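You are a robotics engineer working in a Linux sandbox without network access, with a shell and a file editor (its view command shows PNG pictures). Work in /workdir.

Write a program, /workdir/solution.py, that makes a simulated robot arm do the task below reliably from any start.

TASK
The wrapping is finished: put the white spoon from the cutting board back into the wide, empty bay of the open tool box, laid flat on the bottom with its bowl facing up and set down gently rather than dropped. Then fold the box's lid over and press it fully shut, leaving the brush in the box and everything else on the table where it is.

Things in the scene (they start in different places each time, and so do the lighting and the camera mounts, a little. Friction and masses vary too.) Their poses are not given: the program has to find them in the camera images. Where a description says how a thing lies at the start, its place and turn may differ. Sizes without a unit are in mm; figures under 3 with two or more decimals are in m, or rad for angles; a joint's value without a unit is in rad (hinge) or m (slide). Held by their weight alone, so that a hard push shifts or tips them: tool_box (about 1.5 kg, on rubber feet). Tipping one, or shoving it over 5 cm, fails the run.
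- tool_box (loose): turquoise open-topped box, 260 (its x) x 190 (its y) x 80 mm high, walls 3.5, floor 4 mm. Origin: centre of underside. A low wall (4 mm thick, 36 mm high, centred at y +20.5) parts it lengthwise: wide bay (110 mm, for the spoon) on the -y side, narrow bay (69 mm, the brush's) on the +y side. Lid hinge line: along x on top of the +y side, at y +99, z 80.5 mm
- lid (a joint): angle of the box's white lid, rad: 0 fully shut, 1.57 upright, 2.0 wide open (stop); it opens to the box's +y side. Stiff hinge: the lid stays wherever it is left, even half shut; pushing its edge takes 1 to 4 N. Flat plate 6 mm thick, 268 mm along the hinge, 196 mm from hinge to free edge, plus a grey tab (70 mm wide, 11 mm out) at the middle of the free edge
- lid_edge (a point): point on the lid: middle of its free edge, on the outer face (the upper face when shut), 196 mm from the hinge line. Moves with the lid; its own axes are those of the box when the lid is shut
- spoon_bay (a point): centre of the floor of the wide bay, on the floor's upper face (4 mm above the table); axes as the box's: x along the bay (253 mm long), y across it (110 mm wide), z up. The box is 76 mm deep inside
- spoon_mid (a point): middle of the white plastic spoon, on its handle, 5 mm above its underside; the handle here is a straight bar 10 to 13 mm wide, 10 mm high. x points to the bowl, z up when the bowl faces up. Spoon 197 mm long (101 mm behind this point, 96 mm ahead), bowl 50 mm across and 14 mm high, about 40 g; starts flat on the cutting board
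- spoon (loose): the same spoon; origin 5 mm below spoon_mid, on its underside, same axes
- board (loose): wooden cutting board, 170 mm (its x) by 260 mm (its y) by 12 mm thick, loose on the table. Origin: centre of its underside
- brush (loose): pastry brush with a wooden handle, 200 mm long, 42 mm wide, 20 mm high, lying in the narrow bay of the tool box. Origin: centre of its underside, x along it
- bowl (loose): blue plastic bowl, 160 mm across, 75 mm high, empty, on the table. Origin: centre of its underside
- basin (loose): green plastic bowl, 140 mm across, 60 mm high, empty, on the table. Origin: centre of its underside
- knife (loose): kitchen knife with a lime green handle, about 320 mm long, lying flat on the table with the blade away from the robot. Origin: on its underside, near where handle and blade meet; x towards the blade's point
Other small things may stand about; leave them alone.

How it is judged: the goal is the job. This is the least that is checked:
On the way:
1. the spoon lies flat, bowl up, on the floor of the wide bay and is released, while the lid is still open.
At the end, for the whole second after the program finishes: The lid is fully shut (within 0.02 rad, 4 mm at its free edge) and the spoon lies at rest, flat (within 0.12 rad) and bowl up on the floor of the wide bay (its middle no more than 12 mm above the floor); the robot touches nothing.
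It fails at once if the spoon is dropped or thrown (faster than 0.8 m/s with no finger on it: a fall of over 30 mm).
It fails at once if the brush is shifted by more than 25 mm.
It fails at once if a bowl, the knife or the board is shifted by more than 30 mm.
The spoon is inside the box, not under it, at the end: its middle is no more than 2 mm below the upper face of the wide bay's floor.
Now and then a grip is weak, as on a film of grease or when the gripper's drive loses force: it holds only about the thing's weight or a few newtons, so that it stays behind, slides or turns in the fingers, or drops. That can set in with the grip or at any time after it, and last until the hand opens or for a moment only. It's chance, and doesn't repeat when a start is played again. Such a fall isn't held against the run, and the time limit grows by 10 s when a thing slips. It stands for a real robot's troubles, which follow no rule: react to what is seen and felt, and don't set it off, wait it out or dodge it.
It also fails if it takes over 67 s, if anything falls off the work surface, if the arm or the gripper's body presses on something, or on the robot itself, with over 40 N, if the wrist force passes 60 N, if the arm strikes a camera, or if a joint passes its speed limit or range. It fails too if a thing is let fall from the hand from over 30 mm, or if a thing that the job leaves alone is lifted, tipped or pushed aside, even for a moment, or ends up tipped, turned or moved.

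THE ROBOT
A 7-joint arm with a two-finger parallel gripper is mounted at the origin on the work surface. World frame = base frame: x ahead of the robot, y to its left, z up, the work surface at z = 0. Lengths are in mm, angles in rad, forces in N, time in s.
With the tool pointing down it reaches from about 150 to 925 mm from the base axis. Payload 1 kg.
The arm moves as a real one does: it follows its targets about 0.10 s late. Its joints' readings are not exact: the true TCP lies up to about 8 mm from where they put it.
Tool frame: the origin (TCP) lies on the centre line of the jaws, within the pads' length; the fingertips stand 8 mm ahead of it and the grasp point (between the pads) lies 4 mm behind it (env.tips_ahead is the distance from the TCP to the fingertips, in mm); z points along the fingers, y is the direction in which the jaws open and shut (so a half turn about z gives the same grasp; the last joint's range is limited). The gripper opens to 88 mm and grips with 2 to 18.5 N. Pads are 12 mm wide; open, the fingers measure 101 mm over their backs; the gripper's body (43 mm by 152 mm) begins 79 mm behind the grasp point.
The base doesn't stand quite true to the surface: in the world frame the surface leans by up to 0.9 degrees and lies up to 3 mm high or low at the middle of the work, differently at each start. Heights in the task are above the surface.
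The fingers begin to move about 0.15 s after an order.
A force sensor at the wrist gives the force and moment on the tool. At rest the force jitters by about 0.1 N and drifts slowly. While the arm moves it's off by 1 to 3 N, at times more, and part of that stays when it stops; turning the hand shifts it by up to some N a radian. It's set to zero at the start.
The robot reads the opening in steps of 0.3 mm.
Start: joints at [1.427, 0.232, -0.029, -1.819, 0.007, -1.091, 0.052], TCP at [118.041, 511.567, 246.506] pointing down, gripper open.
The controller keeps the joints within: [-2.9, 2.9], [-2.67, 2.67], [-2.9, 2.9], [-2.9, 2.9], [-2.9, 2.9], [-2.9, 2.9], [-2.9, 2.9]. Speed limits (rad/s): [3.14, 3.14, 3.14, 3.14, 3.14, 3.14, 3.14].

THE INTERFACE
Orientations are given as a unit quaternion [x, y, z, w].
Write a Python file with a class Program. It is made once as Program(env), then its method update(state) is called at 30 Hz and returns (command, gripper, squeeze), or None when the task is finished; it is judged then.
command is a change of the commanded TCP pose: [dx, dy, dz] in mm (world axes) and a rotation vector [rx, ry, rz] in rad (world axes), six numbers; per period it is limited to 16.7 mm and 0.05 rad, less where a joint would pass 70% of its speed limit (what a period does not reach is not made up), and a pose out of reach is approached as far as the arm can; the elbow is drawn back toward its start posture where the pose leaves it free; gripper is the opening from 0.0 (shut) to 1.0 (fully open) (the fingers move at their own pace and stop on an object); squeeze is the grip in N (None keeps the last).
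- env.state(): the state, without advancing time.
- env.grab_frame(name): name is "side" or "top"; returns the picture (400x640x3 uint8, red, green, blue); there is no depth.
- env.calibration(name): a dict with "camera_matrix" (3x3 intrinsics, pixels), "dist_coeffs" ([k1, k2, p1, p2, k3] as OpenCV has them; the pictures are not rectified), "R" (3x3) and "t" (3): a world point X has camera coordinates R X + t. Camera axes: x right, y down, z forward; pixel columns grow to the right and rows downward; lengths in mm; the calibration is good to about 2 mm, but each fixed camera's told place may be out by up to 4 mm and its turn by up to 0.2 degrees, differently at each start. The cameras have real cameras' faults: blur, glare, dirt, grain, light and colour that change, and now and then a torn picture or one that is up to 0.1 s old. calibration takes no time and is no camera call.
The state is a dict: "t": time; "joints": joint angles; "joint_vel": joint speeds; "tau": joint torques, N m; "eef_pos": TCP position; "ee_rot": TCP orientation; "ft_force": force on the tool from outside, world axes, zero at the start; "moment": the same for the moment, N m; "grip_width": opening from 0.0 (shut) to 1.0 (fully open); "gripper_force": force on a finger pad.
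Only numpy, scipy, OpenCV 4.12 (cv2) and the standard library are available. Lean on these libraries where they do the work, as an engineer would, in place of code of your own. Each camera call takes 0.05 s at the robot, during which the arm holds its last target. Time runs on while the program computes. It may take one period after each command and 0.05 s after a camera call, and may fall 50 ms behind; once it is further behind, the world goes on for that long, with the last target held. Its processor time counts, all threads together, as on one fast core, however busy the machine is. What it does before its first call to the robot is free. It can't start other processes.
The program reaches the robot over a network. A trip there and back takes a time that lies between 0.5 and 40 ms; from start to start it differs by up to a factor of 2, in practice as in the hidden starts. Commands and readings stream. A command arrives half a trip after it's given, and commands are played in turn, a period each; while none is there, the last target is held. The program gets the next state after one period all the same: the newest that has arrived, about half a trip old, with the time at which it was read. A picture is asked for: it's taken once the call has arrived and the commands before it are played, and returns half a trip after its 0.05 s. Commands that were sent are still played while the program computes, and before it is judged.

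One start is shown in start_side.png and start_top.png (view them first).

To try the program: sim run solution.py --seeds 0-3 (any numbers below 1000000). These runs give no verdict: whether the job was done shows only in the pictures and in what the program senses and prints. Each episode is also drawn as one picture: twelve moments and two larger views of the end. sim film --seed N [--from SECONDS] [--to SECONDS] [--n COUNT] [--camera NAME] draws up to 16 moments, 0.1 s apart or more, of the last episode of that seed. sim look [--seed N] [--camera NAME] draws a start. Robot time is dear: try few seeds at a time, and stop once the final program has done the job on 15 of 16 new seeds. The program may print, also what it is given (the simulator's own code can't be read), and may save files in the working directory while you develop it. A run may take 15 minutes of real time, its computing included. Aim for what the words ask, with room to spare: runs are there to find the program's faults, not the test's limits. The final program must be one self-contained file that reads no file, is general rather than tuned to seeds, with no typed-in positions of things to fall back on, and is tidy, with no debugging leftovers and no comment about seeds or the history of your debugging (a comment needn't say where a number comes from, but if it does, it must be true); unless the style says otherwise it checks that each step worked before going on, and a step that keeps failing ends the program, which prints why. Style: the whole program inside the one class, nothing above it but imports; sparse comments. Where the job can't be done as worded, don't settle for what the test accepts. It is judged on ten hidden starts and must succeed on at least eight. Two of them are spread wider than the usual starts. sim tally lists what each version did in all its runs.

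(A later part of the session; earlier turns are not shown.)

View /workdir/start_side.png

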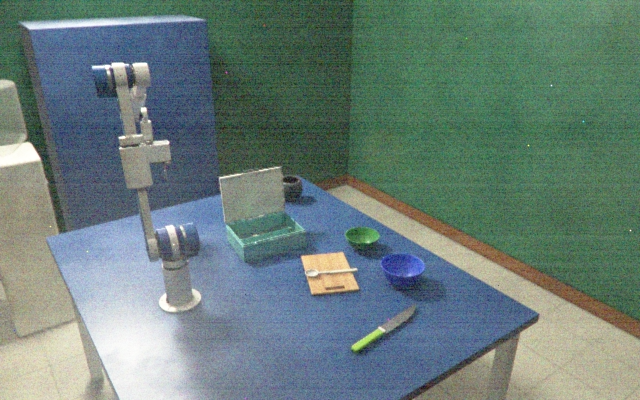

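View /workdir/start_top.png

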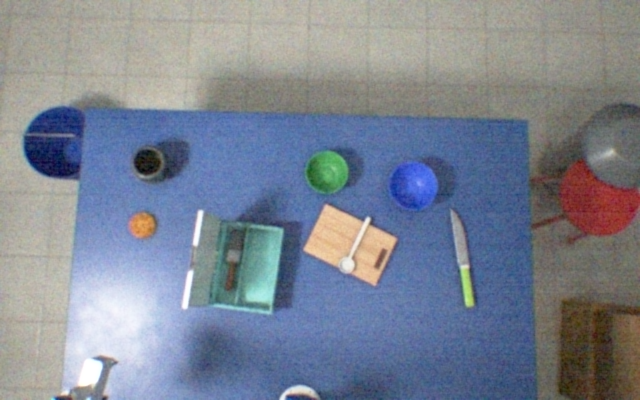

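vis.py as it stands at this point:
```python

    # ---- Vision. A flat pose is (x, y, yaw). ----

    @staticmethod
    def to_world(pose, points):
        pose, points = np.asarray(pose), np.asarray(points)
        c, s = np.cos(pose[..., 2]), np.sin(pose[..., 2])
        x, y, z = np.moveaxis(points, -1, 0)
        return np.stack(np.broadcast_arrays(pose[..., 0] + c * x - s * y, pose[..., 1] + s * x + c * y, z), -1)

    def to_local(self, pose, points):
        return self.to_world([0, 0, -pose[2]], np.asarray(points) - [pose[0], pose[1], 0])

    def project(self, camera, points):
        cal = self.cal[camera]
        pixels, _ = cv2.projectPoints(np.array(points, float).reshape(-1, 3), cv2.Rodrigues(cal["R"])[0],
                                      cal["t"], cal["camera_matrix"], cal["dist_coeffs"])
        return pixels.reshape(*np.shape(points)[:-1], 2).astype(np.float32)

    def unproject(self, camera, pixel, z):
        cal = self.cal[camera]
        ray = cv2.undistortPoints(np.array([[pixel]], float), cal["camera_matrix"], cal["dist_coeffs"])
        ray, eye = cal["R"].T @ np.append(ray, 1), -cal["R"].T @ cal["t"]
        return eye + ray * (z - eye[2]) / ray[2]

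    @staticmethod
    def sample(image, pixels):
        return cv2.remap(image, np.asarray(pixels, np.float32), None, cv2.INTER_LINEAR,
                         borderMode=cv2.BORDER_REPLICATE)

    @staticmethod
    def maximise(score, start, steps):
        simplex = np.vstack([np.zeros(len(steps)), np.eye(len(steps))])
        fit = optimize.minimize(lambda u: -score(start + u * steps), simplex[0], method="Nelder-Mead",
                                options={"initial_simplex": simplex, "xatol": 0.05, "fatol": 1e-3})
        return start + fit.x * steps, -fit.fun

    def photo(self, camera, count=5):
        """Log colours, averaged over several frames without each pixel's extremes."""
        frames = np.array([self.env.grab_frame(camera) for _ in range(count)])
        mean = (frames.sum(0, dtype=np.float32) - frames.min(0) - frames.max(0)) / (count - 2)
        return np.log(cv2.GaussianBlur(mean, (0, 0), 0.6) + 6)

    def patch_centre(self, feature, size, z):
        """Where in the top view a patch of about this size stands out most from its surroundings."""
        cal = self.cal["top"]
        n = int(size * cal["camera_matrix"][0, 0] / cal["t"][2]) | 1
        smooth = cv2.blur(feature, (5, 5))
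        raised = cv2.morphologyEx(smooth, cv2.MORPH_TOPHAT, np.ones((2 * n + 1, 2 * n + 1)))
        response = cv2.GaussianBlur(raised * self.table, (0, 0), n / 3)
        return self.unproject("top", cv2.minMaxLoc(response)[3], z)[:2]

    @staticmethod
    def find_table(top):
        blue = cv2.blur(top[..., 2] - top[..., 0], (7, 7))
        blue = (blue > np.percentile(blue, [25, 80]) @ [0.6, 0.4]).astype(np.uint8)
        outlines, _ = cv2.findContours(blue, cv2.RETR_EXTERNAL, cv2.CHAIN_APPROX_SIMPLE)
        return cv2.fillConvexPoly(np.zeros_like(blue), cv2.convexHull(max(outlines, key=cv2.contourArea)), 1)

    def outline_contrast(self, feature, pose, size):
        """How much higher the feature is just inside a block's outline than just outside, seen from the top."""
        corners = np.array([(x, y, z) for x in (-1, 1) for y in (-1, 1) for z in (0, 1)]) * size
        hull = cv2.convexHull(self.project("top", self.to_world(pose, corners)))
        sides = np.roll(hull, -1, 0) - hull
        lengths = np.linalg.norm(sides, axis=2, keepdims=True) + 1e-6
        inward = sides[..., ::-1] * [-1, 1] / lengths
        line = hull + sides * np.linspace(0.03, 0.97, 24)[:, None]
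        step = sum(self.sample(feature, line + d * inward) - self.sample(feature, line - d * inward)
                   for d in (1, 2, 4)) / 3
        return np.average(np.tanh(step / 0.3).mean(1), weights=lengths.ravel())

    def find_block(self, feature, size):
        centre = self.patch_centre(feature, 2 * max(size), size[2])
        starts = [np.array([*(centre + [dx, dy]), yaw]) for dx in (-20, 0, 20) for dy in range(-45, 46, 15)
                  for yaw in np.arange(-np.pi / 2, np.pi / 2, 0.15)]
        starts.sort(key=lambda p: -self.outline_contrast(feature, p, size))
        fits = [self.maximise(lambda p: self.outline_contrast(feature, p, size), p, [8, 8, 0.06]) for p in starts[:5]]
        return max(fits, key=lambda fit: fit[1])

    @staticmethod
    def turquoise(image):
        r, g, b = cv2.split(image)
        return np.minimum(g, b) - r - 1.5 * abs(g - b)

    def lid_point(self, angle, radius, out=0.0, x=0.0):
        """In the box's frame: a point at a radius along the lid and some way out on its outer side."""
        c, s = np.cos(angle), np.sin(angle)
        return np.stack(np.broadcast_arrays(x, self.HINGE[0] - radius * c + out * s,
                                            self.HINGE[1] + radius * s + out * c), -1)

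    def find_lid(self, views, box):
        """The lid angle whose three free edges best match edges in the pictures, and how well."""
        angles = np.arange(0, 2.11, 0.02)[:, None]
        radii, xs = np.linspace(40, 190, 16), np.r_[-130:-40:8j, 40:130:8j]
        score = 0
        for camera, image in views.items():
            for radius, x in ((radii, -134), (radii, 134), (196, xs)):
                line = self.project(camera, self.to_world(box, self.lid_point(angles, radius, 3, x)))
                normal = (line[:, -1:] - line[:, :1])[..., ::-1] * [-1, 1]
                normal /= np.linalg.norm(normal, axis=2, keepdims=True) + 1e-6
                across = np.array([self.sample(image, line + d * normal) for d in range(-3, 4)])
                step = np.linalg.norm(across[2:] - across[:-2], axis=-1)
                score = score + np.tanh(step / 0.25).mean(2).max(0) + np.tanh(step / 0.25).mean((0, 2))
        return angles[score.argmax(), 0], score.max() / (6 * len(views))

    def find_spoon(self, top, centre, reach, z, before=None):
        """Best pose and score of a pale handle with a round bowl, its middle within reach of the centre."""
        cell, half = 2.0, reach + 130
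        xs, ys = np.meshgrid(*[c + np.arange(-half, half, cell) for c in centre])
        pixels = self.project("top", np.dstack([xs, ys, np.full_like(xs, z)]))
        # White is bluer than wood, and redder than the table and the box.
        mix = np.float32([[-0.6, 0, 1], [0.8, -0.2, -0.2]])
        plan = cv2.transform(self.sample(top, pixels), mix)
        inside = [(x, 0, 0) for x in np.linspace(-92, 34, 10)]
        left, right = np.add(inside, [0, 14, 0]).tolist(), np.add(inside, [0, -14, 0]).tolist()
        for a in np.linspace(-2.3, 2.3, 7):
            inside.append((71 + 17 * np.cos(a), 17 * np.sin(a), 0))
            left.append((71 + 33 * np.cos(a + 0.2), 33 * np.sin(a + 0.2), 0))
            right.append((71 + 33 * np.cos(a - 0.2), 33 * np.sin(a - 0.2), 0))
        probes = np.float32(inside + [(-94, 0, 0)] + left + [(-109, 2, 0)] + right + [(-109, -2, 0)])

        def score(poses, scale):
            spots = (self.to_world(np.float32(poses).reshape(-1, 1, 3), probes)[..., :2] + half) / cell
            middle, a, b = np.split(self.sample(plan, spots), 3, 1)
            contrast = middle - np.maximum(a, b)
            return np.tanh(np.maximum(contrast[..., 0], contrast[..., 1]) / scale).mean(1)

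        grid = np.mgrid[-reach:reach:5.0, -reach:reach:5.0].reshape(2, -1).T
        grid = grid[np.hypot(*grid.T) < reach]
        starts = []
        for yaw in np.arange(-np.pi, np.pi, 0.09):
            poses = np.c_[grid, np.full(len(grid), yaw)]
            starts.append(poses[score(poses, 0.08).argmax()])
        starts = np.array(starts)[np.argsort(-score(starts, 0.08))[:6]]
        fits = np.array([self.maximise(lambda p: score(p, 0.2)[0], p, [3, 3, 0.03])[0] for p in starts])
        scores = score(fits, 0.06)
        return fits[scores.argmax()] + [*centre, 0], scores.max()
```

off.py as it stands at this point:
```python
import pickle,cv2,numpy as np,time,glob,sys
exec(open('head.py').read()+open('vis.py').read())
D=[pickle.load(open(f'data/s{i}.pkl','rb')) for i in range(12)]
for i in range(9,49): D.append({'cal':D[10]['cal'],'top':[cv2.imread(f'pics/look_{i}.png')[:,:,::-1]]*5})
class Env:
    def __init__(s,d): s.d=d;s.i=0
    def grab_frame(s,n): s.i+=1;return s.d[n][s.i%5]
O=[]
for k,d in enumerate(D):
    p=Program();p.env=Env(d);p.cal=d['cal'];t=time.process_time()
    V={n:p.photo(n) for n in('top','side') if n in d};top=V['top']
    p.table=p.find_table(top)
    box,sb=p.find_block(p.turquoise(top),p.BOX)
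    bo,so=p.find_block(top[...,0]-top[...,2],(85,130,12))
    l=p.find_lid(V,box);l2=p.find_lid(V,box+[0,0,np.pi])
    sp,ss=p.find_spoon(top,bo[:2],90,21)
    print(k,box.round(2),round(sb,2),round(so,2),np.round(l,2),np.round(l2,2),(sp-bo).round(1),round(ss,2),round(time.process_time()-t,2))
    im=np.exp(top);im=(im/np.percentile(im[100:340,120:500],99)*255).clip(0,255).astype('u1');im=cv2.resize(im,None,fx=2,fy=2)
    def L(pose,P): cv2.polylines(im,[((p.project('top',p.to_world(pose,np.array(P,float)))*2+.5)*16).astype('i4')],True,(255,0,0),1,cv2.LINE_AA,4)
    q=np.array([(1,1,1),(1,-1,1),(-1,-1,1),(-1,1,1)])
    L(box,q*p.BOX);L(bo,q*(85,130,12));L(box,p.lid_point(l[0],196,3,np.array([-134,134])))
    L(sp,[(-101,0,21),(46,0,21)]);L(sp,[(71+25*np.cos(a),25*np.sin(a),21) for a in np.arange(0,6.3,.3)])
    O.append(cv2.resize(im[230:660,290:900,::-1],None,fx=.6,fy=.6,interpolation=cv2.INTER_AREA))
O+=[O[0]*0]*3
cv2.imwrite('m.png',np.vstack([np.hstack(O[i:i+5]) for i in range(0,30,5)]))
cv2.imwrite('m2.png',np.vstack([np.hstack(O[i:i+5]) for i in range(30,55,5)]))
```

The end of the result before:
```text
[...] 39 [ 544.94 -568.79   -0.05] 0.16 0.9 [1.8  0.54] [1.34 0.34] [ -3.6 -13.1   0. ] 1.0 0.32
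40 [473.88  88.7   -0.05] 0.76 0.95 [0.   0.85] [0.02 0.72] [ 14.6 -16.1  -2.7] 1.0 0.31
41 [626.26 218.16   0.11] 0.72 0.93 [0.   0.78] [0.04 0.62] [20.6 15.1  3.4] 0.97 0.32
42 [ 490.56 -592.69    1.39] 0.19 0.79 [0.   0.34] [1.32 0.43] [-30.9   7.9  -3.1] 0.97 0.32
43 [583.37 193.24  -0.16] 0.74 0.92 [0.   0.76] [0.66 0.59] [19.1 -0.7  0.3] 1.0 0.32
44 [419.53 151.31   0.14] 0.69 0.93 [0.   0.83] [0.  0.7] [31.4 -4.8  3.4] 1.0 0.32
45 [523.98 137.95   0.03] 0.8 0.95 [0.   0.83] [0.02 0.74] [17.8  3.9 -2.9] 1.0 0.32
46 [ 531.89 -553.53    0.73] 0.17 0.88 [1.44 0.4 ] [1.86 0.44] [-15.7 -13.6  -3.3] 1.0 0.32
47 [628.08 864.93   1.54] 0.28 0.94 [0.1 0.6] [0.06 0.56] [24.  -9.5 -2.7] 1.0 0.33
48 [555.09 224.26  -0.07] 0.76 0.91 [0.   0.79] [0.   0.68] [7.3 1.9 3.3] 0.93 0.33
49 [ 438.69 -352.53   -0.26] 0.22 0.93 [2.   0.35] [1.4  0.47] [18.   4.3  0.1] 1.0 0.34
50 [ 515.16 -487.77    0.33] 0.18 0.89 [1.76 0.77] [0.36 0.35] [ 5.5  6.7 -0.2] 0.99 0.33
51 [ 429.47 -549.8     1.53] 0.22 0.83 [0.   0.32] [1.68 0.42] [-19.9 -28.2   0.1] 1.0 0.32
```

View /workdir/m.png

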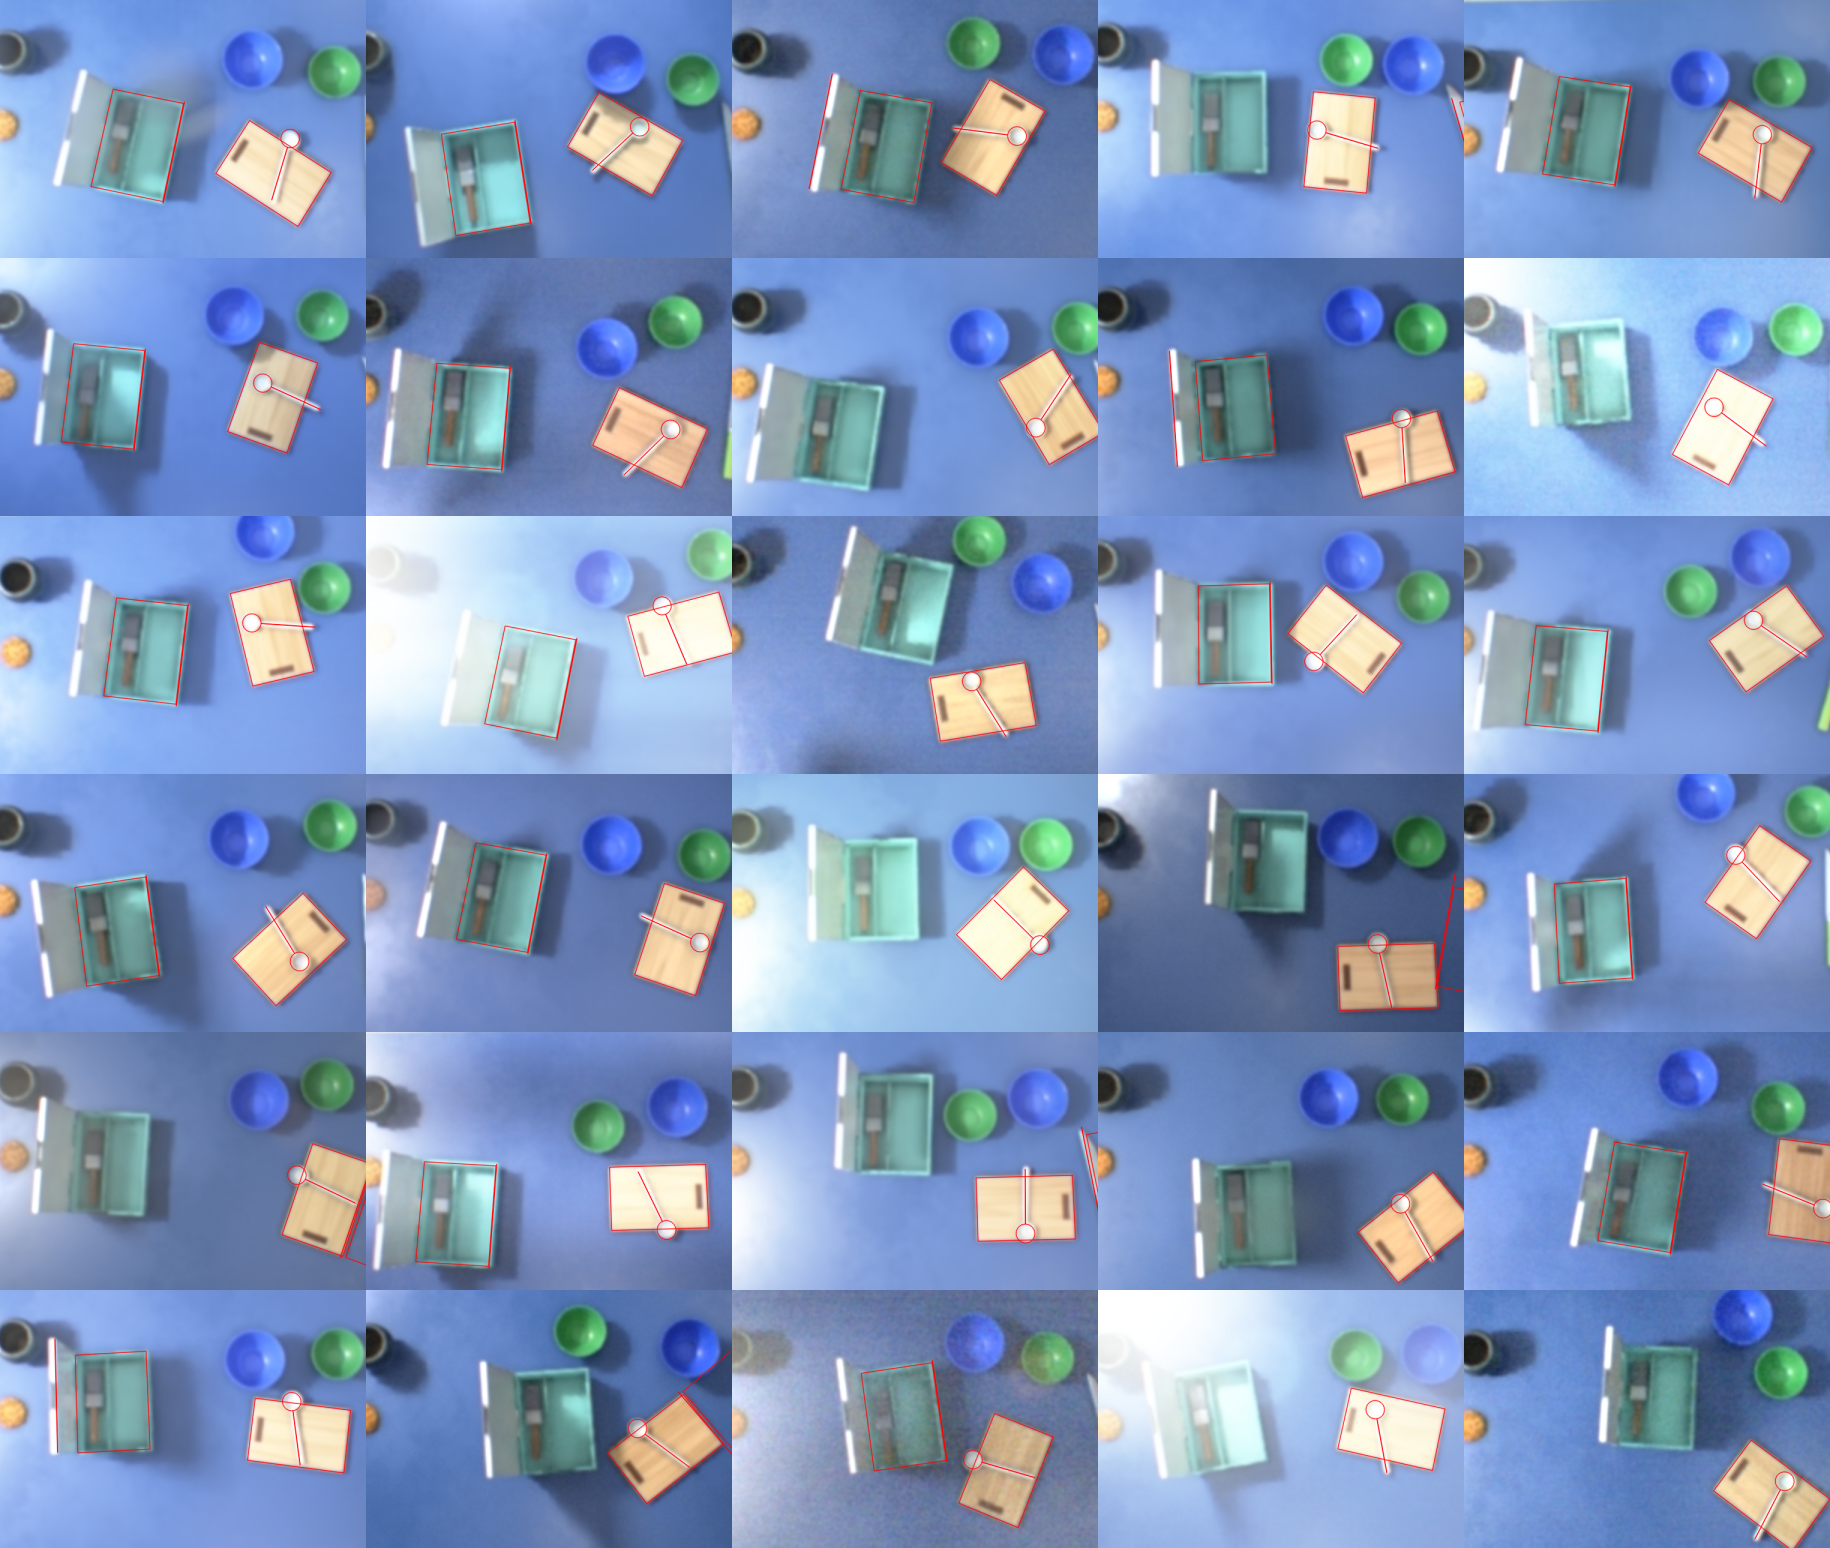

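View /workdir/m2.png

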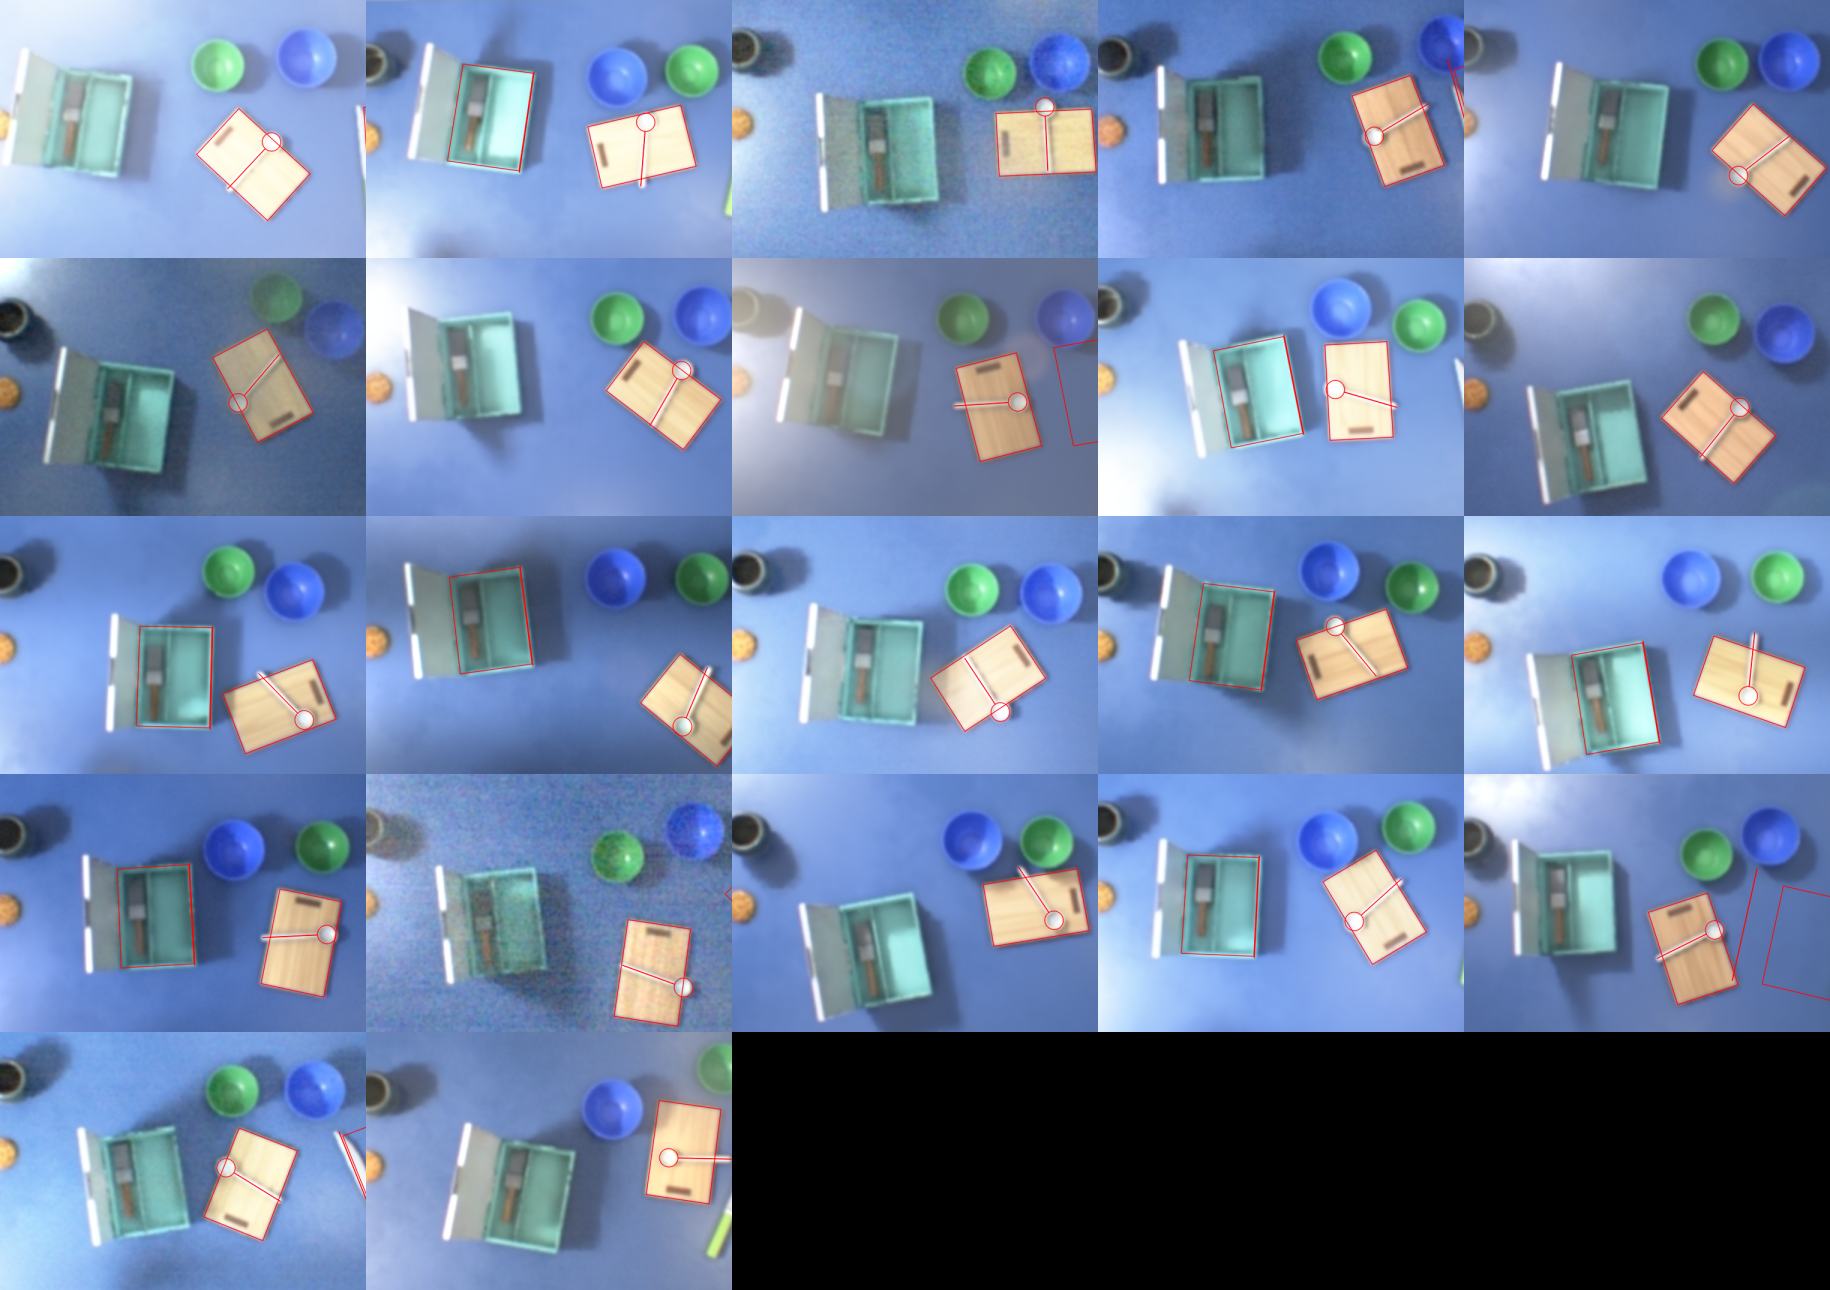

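```bash
cd /workdir; cat > solution.py <<'E'
import cv2
import numpy as np
from scipy import optimize
from scipy.interpolate import PchipInterpolator
from scipy.spatial.transform import Rotation


class Program:
    BOX = (130.0, 95.0, 80.0)  # half length, half width, height
    BOARD = (85.0, 130.0, 12.0)
    HINGE = (99.0, 80.5)
    BAY_Y, FLOOR, LID_TOP = -36.5, 4.0, 86.5
    OVER_RIM, OVER_LID = 115.0, 325.0  # fingertip heights for travel
    TIP_GAP = 1.5  # from the fingertips down to the held spoon's underside
    SQUEEZE, STROKE, RATE = 18.0, 88.0, 30.0

    def __init__(self, env):
        self.env = env
        self.cal = {camera: env.calibration(camera) for camera in ("top", "side")}
        self.state = env.state()
        self.target = self.tips()
        self.turn = Rotation.from_quat(self.state["ee_rot"])
        axis = self.turn.apply([1, 0, 0])
        self.yaw = np.arctan2(axis[1], axis[0])
        self.opening = self.STROKE
        self.steps = self.job()

    def update(self, state):
        self.state = state
        try:
            return next(self.steps, None)
        except RuntimeError as reason:
            print("Stopped:", reason)
            return None

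    # ---- The job ----

    def job(self):
        spoon = self.survey()
        yield from self.travel(spoon[:2], 60, self.grasp_yaw(spoon), self.OVER_LID)
        self.opening = 50
        yield from self.move([*spoon[:2], self.BOARD[2] + 18])
        z = yield from self.touch(self.BOARD[2] - 20)
        print('board', z, self.target)
        yield from self.move([*spoon[:2], z + self.TIP_GAP])
        yield from self.fingers(0)
        print('width', self.width(), self.state['gripper_force'])
        bay = self.to_world(self.box, [0, self.BAY_Y, 0])[:2]
        yield from self.move([*spoon[:2], self.OVER_RIM], speed=120)
        yield from self.move([*bay, self.OVER_RIM], self.box[2], speed=200)
        yield from self.move([*bay, self.FLOOR + 18], speed=80)
        z = yield from self.touch(-20)
        print('floor', z, self.target)
        yield from self.move([*bay, z])
        yield from self.fingers(35)
        yield from self.move([*bay, self.OVER_LID])
        self.opening = 0
        angles = np.linspace(2.08, 0.08, 30)
        arc = self.to_world(self.box, self.lid_point(angles, np.interp(angles, [0, 1.6], [155, 178]), 6 + 7 * np.sin(angles)))
        arc[:, 2] += z - self.FLOOR - self.TIP_GAP
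        behind = self.to_world(self.box, [0, 210, arc[0, 2]])
        yield from self.move([*behind[:2], self.OVER_LID])
        yield from self.wait(0.2)
        pose, score = self.find_spoon(self.photo("top"), bay, 60, 12)
        print('placed', self.to_local(self.box, [*pose[:2], 0]), pose[2] - self.box[2], score)
        yield from self.move(behind)
        yield from self.follow(arc, speed=90)
        z2 = yield from self.touch(60, 10)
        print('lid', z2 - z + self.FLOOR + self.TIP_GAP)
        yield from self.move([*self.target[:2], 180])
        yield from self.wait(0.2)

    def survey(self):
        top = self.photo("top")
        turquoise = self.turquoise(top)
        self.box, box_score = self.find_block(turquoise, self.BOX)
        self.board, board_score = self.find_block(top[..., 0] - top[..., 2], self.BOARD)
        # The brush hides the floor on the hinge's side.
        if self.strip(turquoise, 55, 20) > self.strip(turquoise, -55, 20):
            self.box[2] += np.pi
        spoon, spoon_score = self.find_spoon(top, self.board[:2], 110, self.BOARD[2] + 9)
        print(self.box, box_score, self.board, board_score, spoon, spoon_score)
        return spoon

    def grasp_yaw(self, spoon):
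        return self.nearest_half_turn(spoon[2], self.nearest_half_turn(self.box[2], 0))

    @staticmethod
    def nearest_half_turn(yaw, reference):
        return yaw + np.pi * np.round((reference - yaw) / np.pi)

    def lid_point(self, angle, radius, out):
        """In the box's frame: a point at a radius along the lid and some way out on its outer side."""
        c, s = np.cos(angle), np.sin(angle)
        return np.stack([0 * c, self.HINGE[0] - radius * c + out * s, self.HINGE[1] + radius * s + out * c], -1)

    # ---- Motion. Positions are those of the fingertips, with the tool pointing down. ----

    def tips(self):
        return np.array(self.state["eef_pos"]) - [0, 0, self.env.tips_ahead]

    def force(self):
        return np.array(self.state["ft_force"])

    def width(self):
        return self.state["grip_width"] * self.STROKE

    def command(self, position, yaw):
        turn = Rotation.from_euler("xz", [np.pi, yaw])
        change = np.r_[position - self.target, (turn * self.turn.inv()).as_rotvec()]
        self.target, self.yaw, self.turn = np.array(position), yaw, turn
        return change, self.opening / self.STROKE, self.SQUEEZE

    def wait(self, seconds):
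        for _ in range(round(seconds * self.RATE)):
            yield self.command(self.target, self.yaw)

    def follow(self, points, yaw=None, speed=250.0, stop=lambda: False):
        """Move smoothly through the points at a mean speed; False if stop() cut the move short."""
        points = np.vstack([self.target, points])
        run = np.r_[0, np.cumsum(np.linalg.norm(np.diff(points, axis=0), axis=1) + 1e-6)]
        path = PchipInterpolator(run / run[-1], points)
        start, swing = self.yaw, 0.0 if yaw is None else yaw - self.yaw
        seconds = max(run[-1] / speed, np.sqrt(run[-1] / 300), abs(swing) / 0.85, 0.1)
        for phase in np.linspace(0, np.pi, int(seconds * self.RATE) + 2)[1:]:
            if stop():
                return False
            share = (1 - np.cos(phase)) / 2
            yield self.command(path(share), start + share * swing)
        return True

    def move(self, point, yaw=None, **options):
        return (yield from self.follow([point], yaw, **options))

    def travel(self, place, z, yaw, height):
        yield from self.move([*self.target[:2], height])
        yield from self.move([*place, height], yaw, speed=320)
        yield from self.move([*place, z])

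    def touch(self, lowest, press=4.0, speed=14.0):
        """Creep down until something pushes back; returns the fingertips' height there, or None."""
        yield from self.wait(0.25)
        forces = [self.force()[2]]
        while self.target[2] > lowest:
            yield self.command(self.target - [0, 0, speed / self.RATE], self.yaw)
            forces.append(self.force()[2])
            if forces[-1] - np.median(forces) > press:
                return self.tips()[2]
        return None

    def fingers(self, opening):
        self.opening = opening
        yield from self.wait(0.3)
        for _ in range(15):
            before = self.width()
            yield from self.wait(0.13)
            if abs(self.width() - before) < 0.4:
                break

E
python - <<'E'
v=open('vis.py').read()
a=v[:v.index('    def patch_centre')]
a=a[:a.index('    def unproject')]+a[a.index('    @staticmethod\n    def sample'):]
b=v[v.index('    def outline_contrast'):v.index('    def find_block')]
c='''    @staticmethod
    def turquoise(image):
        r, g, b = cv2.split(image)
        return np.minimum(g, b) - r - 1.5 * abs(g - b)

    def strip(self, feature, y, z):
        """Mean of a top-view feature along a line that runs lengthwise in the box."""
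        line = self.to_world(self.box, [[(x, y, z) for x in range(-80, 81, 8)]])
        return self.sample(feature, self.project("top", line)).mean()

    def prober(self, feature, centre, half, z, probes):
        """A function that reads the feature at a shape's probe points, for many poses on a level plane."""
        cell, corner = 2.0, np.asarray(centre) - half
        xs, ys = np.meshgrid(*[c + np.arange(0, 2 * half, cell) for c in corner])
        plan = self.sample(feature, self.project("top", np.dstack([xs, ys, np.full_like(xs, z)])))
        corner, probes = np.float32(corner), np.float32(probes)
        return lambda poses: self.sample(
            plan, (self.to_world(np.float32(poses).reshape(-1, 1, 3), probes)[..., :2] - corner) / cell)

    @staticmethod
    def scan(score, centre, reach, step, yaws):
        """The best place on a grid for each yaw; returns the best few of these poses."""
        grid = np.mgrid[-reach:reach:step, -reach:reach:step].reshape(2, -1).T
        grid = grid[np.hypot(*grid.T) < reach] + centre
        best = []
        for yaw in yaws:
            poses = np.c_[grid, np.full(len(grid), yaw)]
            best.append(poses[score(poses).argmax()])
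        return np.array(best)[np.argsort(-score(best))[:6]]

'''+b+'''    def find_block(self, feature, size):
        """Best pose and score of a block that is high in the feature, anywhere in front of the robot."""
        centre, reach = (450.0, 0.0), 560.0
        spread = np.linspace(-0.85, 0.85, 6)
        rim = np.array([p for s in (-1, 1) for u in spread for p in ((s, u, 0), (u, s, 0))])
        outward = 14 * np.trunc(rim)
        read = self.prober(feature, centre, reach + 100, size[2], np.r_[rim * size - outward, rim * size + outward])
        starts = self.scan(lambda poses: np.tanh(np.subtract(*np.split(read(poses), 2, 1)) / 0.3).mean(1),
                           centre, reach, 12.0, np.arange(-np.pi / 2, np.pi / 2, 0.13))
        fits = [self.maximise(lambda p: self.outline_contrast(feature, p, size), p, [8, 8, 0.06]) for p in starts]
        return max(fits, key=lambda fit: fit[1])

    def find_spoon(self, top, centre, reach, z):
        """Best pose and score of a pale handle with a round bowl, its middle within reach of the centre."""
        # Each triple is a point on the spoon and two beside it.
        triples = [[(x, y, 0) for y in (0, 14, -14)] for x in np.linspace(-92, 34, 10)]
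        triples += [[(71 + r * np.cos(a + d), r * np.sin(a + d), 0) for r, d in ((17, 0), (33, 0.2), (33, -0.2))]
                    for a in np.linspace(-2.3, 2.3, 7)]
        triples += [[(-94, 0, 0), (-109, 2, 0), (-109, -2, 0)]]
        # White is bluer than wood, and redder than the table and the box.
        paleness = cv2.transform(top, np.float32([[-0.6, 0, 1], [0.8, -0.2, -0.2]]))
        read = self.prober(paleness, centre, reach + 130, z, np.swapaxes(triples, 0, 1).reshape(-1, 3))

        def score(poses, scale=0.07):
            on, left, right = np.split(read(poses), 3, 1)
            contrast = on - np.maximum(left, right)
            return np.tanh(np.maximum(contrast[..., 0], contrast[..., 1]) / scale).mean(1)

        starts = self.scan(score, centre, reach, 5.0, np.arange(-np.pi, np.pi, 0.09))
        fits = [self.maximise(lambda p: score(p, 0.2)[0], p, [3, 3, 0.03])[0] for p in starts]
        scores = score(fits)
        return fits[scores.argmax()], scores.max()
'''
open('solution.py','a').write(a.lstrip('\n')+c)
E
cat > dbg_tail.py <<'E'


import pickle
np.set_printoptions(precision=2, suppress=True, linewidth=150)
Base = Program
class Program(Base):
    def __init__(s, env):
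        s.log=[]; s.pics=[]
        Base.__init__(s, env)
    def photo(s, camera, *a, **k):
        im = Base.photo(s, camera, *a, **k); s.pics.append((s.state['t'], camera, im, s.tips(), s.yaw)); return im
    def update(s, st):
        r = Base.update(s, st)
        s.log.append(dict(st, target=s.target, opening=s.opening))
        if r is None:
            f='/workdir/data/r_%d.pkl'%int(abs(s.cal['top']['t'][0]*1e4))
            pickle.dump(dict(log=s.log,pics=s.pics,cal=s.cal,box=s.box,board=s.board),open(f,'wb')); print(f)
        return r
E
cat > off.py <<'E'
import pickle,cv2,numpy as np,time
from solution import Program
np.set_printoptions(precision=2, suppress=True, linewidth=150)
D=[pickle.load(open(f'data/s{i}.pkl','rb')) for i in range(12)]
for i in range(9,49): D.append({'cal':D[10]['cal'],'top':[cv2.imread(f'pics/look_{i}.png')[:,:,::-1]]*5})
class Env:
    tips_ahead=8
    def __init__(s,d): s.d=d;s.i=0
    def grab_frame(s,n): s.i+=1;return s.d[n][s.i%5]
    def calibration(s,n): return s.d['cal'][n]
    def state(s): return D[0]['st']
for k,d in enumerate(D):
    p=Program(Env(d));t=time.process_time();print(k,end=' ');p.survey();T=p.turquoise(p.photo('top'))
    print('    ',round(time.process_time()-t,2),p.strip(T,-55,20)-p.strip(T,55,20))
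E
python off.py | paste - -; cat solution.py dbg_tail.py > dbg.py; sim run dbg.py --seeds 0-1
```

```text
0 [506.88 148.75  -0.19] 0.6336761116981506 [ 439.49 -211.58   -0.56] 0.8945803046226501 [ 464.29 -235.09   -0.3 ] 0.98309284	     1.06 0.45125082
1 [427.51 180.11   0.18] 0.7572318911552429 [ 525.46 -183.68   -0.51] 0.9508609175682068 [ 522.01 -169.62   -0.81] 0.9891217	     0.89 0.5509392
2 [499.63 130.9   -0.17] 0.7403243780136108 [ 528.26 -146.7     1.04] 0.9421263337135315 [ 538.32 -138.95   -1.7 ] 0.9979018	     0.93 0.63980645
3 [541.13 162.25   0.03] 0.7765646576881409 [ 497.42 -131.34   -1.66] 0.9115092158317566 [ 509.1  -137.08    1.3 ] 0.8673489	     0.97 0.4947293
4 [572.55 183.45  -0.17] 0.7424670457839966 [ 510.78 -265.41   -0.56] 0.9457213878631592 [ 482.65 -274.21   -0.16] 0.9943853	     1.02 0.578419
5 [523.21 231.92  -0.11] 0.7462178468704224 [ 521.22 -219.43    1.22] 0.9535475969314575 [ 528.95 -256.07    1.13] 0.99666905	     0.96 0.42891613
6 [490.55 224.53  -0.05] 0.7690849304199219 [ 445.35 -250.03   -0.42] 0.9270699620246887 [ 417.2  -253.44   -0.79] 0.9995239	     0.88 0.74816716
7 [431.15 239.7   -0.1 ] 0.740431547164917 [ 519.58 -315.75   -1.02] 0.9541739821434021 [ 520.44 -311.88    2.57] 0.9646173	     0.88 0.4963368
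8 [492.11 153.07   0.12] 0.7862309813499451 [ 379.4  -291.73    0.29] 0.9160295128822327 [ 403.81 -297.8     0.06] 0.98510754	     0.94 0.60032105
9 [599.26 196.3    0.12] 0.5920028686523438 [ 468.74 -158.9     1.1 ] 0.8162977695465088 [ 477.96 -191.28    0.94] 0.7701424	     0.8 0.39067757
10 [544.24 162.29  -0.14] 0.7876404523849487 [ 588.43 -174.04   -1.37] 0.9315163493156433 [ 607.24 -191.34    1.47] 0.9646542	     0.8 0.5557885
11 [430.32 100.71  -0.2 ] 0.4816909432411194 [ 559.55 -307.09    0.26] 0.6932968497276306 [ 569.79 -279.74    0.38] 0.7585358	     0.83 0.25797665
12 [659.    79.71  -0.22] 0.6595786213874817 [ 402.07 -110.09    0.13] 0.9228734970092773 [ 396.34 -117.48    0.52] 0.9871235	     0.8 0.4841963
13 [589.59 186.28  -0.  ] 0.7081162333488464 [ 573.22 -104.76   -0.7 ] 0.8877773880958557 [563.52 -68.93   2.37] 0.991626	     0.79 0.49243283
14 [476.11 277.04  -0.12] 0.6296846270561218 [ 568.62 -256.63    0.58] 0.9247639775276184 [ 575.41 -279.7     0.93] 0.98645645	     0.82 0.4752636
15 [487.52 241.12   0.12] 0.7425811290740967 [ 427.77 -215.67    0.71] 0.9402884840965271 [ 455.57 -204.94   -2.63] 0.996518	     0.76 0.54780936
16 [575.32 189.3   -0.21] 0.7542107105255127 [ 452.89 -281.4     1.21] 0.938508152961731 [ 472.82 -270.04   -2.03] 0.99890953	     0.78 0.60939777
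17 [597.22 150.84   0.01] 0.5399570465087891 [ 498.83 -194.37    0.76] 0.8183643817901611 [ 488.71 -214.9    -2.38] 0.92667854	     0.82 0.42955703
18 [667.24  89.58  -0.06] 0.7390297055244446 [ 353.67 -211.59    0.  ] 0.9319559335708618 [ 372.24 -200.9     0.18] 0.9971202	     0.78 0.6494815
19 [488.13 208.14   0.05] 0.7417978644371033 [ 610.12 -235.64    0.92] 0.8954386115074158 [ 629.34 -223.9     0.71] 0.99774104	     0.77 0.58100593
20 [556.33 259.16  -0.09] 0.5691072344779968 [ 445.01 -318.23    1.2 ] 0.902092456817627 [ 479.66 -300.49    1.09] 0.9966062	     0.85 0.36187115
21 [425.9  310.09  -0.09] 0.6914248466491699 [ 453.41 -225.3    -0.  ] 0.8357383608818054 [ 431.05 -212.5    -2.73] 0.9224502	     0.93 0.43127826
22 [658.24 115.69  -0.05] 0.6874336004257202 [ 424.39 -225.72   -0.  ] 0.9086876511573792 [ 428.11 -224.43   -3.18] 0.9854964	     0.96 0.3729085
23 [419.02 131.75   0.03] 0.694442093372345 [ 372.25 -288.61    0.64] 0.9430189728736877 [ 372.39 -281.41    0.47] 0.9727477	     1.03 0.41952056
24 [463.02  79.63  -0.19] 0.7035976648330688 [ 468.17 -357.1    -1.73] 0.9536864161491394 [ 447.04 -334.08   -1.99] 0.99979186	     0.81 0.46401656
25 [607.36 250.25   0.02] 0.7551056742668152 [ 506.98 -244.43   -0.16] 0.8942255973815918 [ 527.28 -234.1     0.09] 0.97508526	     0.8 0.49915648
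26 [548.45  44.54   0.04] 0.7221625447273254 [ 470.82 -243.31    0.62] 0.9454792737960815 [ 482.46 -225.53    0.9 ] 0.99979043	     0.84 0.53375757
27 [563.24  94.59   0.12] 0.5517625212669373 [ 415.48 -173.5     1.15] 0.8726157546043396 [ 424.06 -152.68    1.26] 0.9946461	     0.82 0.24862671
28 [560.7  221.94   0.16] 0.37017622590065 [ 524.71 -230.09   -0.25] 0.703484296798706 [ 506.35 -197.64    0.14] 0.80668896	     0.87 0.17645834
29 [614.58  29.76  -0.08] 0.7764342427253723 [ 346.91 -259.97   -0.68] 0.9389719367027283 [ 320.71 -260.03   -0.52] 0.998438	     0.87 0.47636622
30 [585.13 318.89  -0.18] 0.5656439661979675 [ 459.99 -118.4    -0.78] 0.755699634552002 [ 467.65 -119.48   -0.78] 0.8399975	     0.82 0.40467608
31 [592.63 217.41  -0.17] 0.6480251550674438 [ 505.61 -181.24    0.2 ] 0.8540453910827637 [ 499.54 -185.94   -0.12] 0.89932483	     0.79 0.45135748
32 [498.57 108.45   0.03] 0.5702614188194275 [ 513.15 -284.55    0.02] 0.8553471565246582 [ 537.95 -284.87   -0.  ] 0.9945225	     0.81 0.48534352
33 [562.52 215.11   0.02] 0.763177216053009 [ 547.17 -248.55   -1.26] 0.9391873478889465 [ 567.15 -245.47    2.08] 0.9471042	     0.75 0.641256
34 [546.49 119.84  -0.14] 0.7197823524475098 [ 468.84 -258.72   -0.76] 0.909334123134613 [ 468.81 -231.93    2.2 ] 0.98345923	     0.76 0.5160881
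35 [482.15 201.71  -0.13] 0.6746913194656372 [ 559.27 -148.12   -1.12] 0.8147347569465637 [ 564.96 -127.09    2.41] 0.9537661	     0.77 0.37608302
36 [617.39 249.4    0.07] 0.6815734505653381 [ 529.16 -241.17   -0.69] 0.9079200625419617 [ 533.48 -254.52   -0.56] 0.98715276	     0.75 0.4306804
37 [629.94 252.75   1.37] 0.2902689576148987 [ 500.35 -156.01   -1.35] 0.889782190322876 [ 508.83 -134.91   -1.54] 0.99822396	     0.77 0.04013092
38 [544.97 125.69   0.17] 0.6559995412826538 [ 544.4  -142.27   -1.55] 0.8795862793922424 [ 526.71 -146.24    1.26] 0.86975706	     0.82 0.4697724
39 [429.67 188.25   0.13] 0.6702571511268616 [ 446.97 -121.54   -0.76] 0.9008898138999939 [ 443.39 -134.31   -0.71] 0.9931786	     0.76 0.54077405
40 [473.77  88.89  -0.05] 0.7604043483734131 [ 387.67 -186.12    0.33] 0.9473477005958557 [ 402.07 -202.4    -2.4 ] 0.9980437	     0.8 0.62271976
41 [625.89 218.5    0.11] 0.719314694404602 [ 375.1  -327.53   -0.72] 0.9286270141601562 [ 396.91 -312.6     2.66] 0.9689357	     0.86 0.60743994
42 [491.08 155.45  -0.1 ] 0.7184960842132568 [ 464.74 -126.39    0.54] 0.7877808213233948 [ 433.84 -118.4    -2.59] 0.9453072	     0.77 0.53779256
43 [583.18 193.57  -0.16] 0.7375230193138123 [ 530.43 -123.32    0.3 ] 0.9227976202964783 [ 552.73 -121.12    0.67] 0.9958318	     0.81 0.50231075
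44 [419.76 151.29   0.14] 0.6859655976295471 [ 454.04 -205.13   -0.36] 0.9308658838272095 [ 485.43 -209.93    3.  ] 0.99729943	     0.85 0.49437684
45 [523.92 137.97   0.03] 0.7954006791114807 [ 444.32 -248.47   -1.81] 0.9512255191802979 [ 461.97 -244.78   -1.55] 0.99745536	     0.79 0.5442997
46 [506.23 184.2    0.06] 0.5505028367042542 [ 365.94 -204.59   -1.75] 0.8793851733207703 [ 349.99 -218.48   -1.95] 0.9983045	     0.77 0.47544348
47 [432.67 143.66   0.16] 0.7253828644752502 [ 538.58 -259.02    0.13] 0.9389095306396484 [ 562.39 -268.17   -2.6 ] 0.99630886	     0.82 0.5587878
48 [554.98 224.27  -0.07] 0.7637892365455627 [ 542.63 -184.7    -1.06] 0.9056422114372253 [ 549.93 -182.76    2.27] 0.91308486	     0.8 0.6185958
49 [560.73 253.62   0.02] 0.7297938466072083 [434.37 -51.93   1.85] 0.9346609115600586 [452.2  -47.34  -1.15] 0.999117	     0.79 0.56799996
50 [503.94 166.92   0.13] 0.700361430644989 [ 493.31 -113.59    1.16] 0.8890129327774048 [ 498.58 -107.17    0.99] 0.9874213	     0.86 0.6375809
51 [468.42 111.45  -0.19] 0.5623964071273804 [ 574.69 -298.61    1.39] 0.8347958922386169 [ 554.88 -326.71    1.52] 0.9979503	     0.78 0.44906947
seed 0: ran (24.09 s, 0.97 s of it while the program computed)
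  peaks (forces smoothed over 0.04 s; joint_speed as a share of its limit): {'wrist_N': 15.09, 'joint_speed': 0.32}
  printed:
    [506.88 148.75  -0.19] 0.6336761116981506 [ 439.49 -211.58   -0.56] 0.8945803046226501 [ 464.29 -235.09   -0.3 ] 0.98309284
    board 17.394147556515012 [ 464.29 -235.09   15.07]
    width 12.542896050839762 17.855933904647827
    floor 14.176783973200429 [500.   112.91  12.2 ]
    placed [ -9.69 -33.68   0.  ] 0.0345069679308328 0.9924705
    lid 86.06572469967335
    /workdir/data/r_457759.pkl
seed 1: ran (23.89 s, 0.91 s of it while the program computed)
  peaks (forces smoothed over 0.04 s; joint_speed as a share of its limit): {'wrist_N': 12.81, 'joint_speed': 0.3}
  printed:
    [427.51 180.11   0.18] 0.7572318911552429 [ 525.46 -183.68   -0.51] 0.9508609175682068 [ 522.01 -169.62   -0.81] 0.9891217
    board 17.77901333964708 [ 522.01 -169.62   15.53]
    width 12.542896050839762 17.957730889320374
    floor 11.812376906677642 [433.98 144.19   9.87]
    placed [ -0.49 -26.53   0.  ] -0.007669353683901703 0.99768025
    lid 86.29466550152048
    /workdir/data/r_589348.pkl
seed 0 drawn, picture: /workdir/pics/film_14_0.png
seed 1 drawn, picture: /workdir/pics/film_14_1.png
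2 run
```

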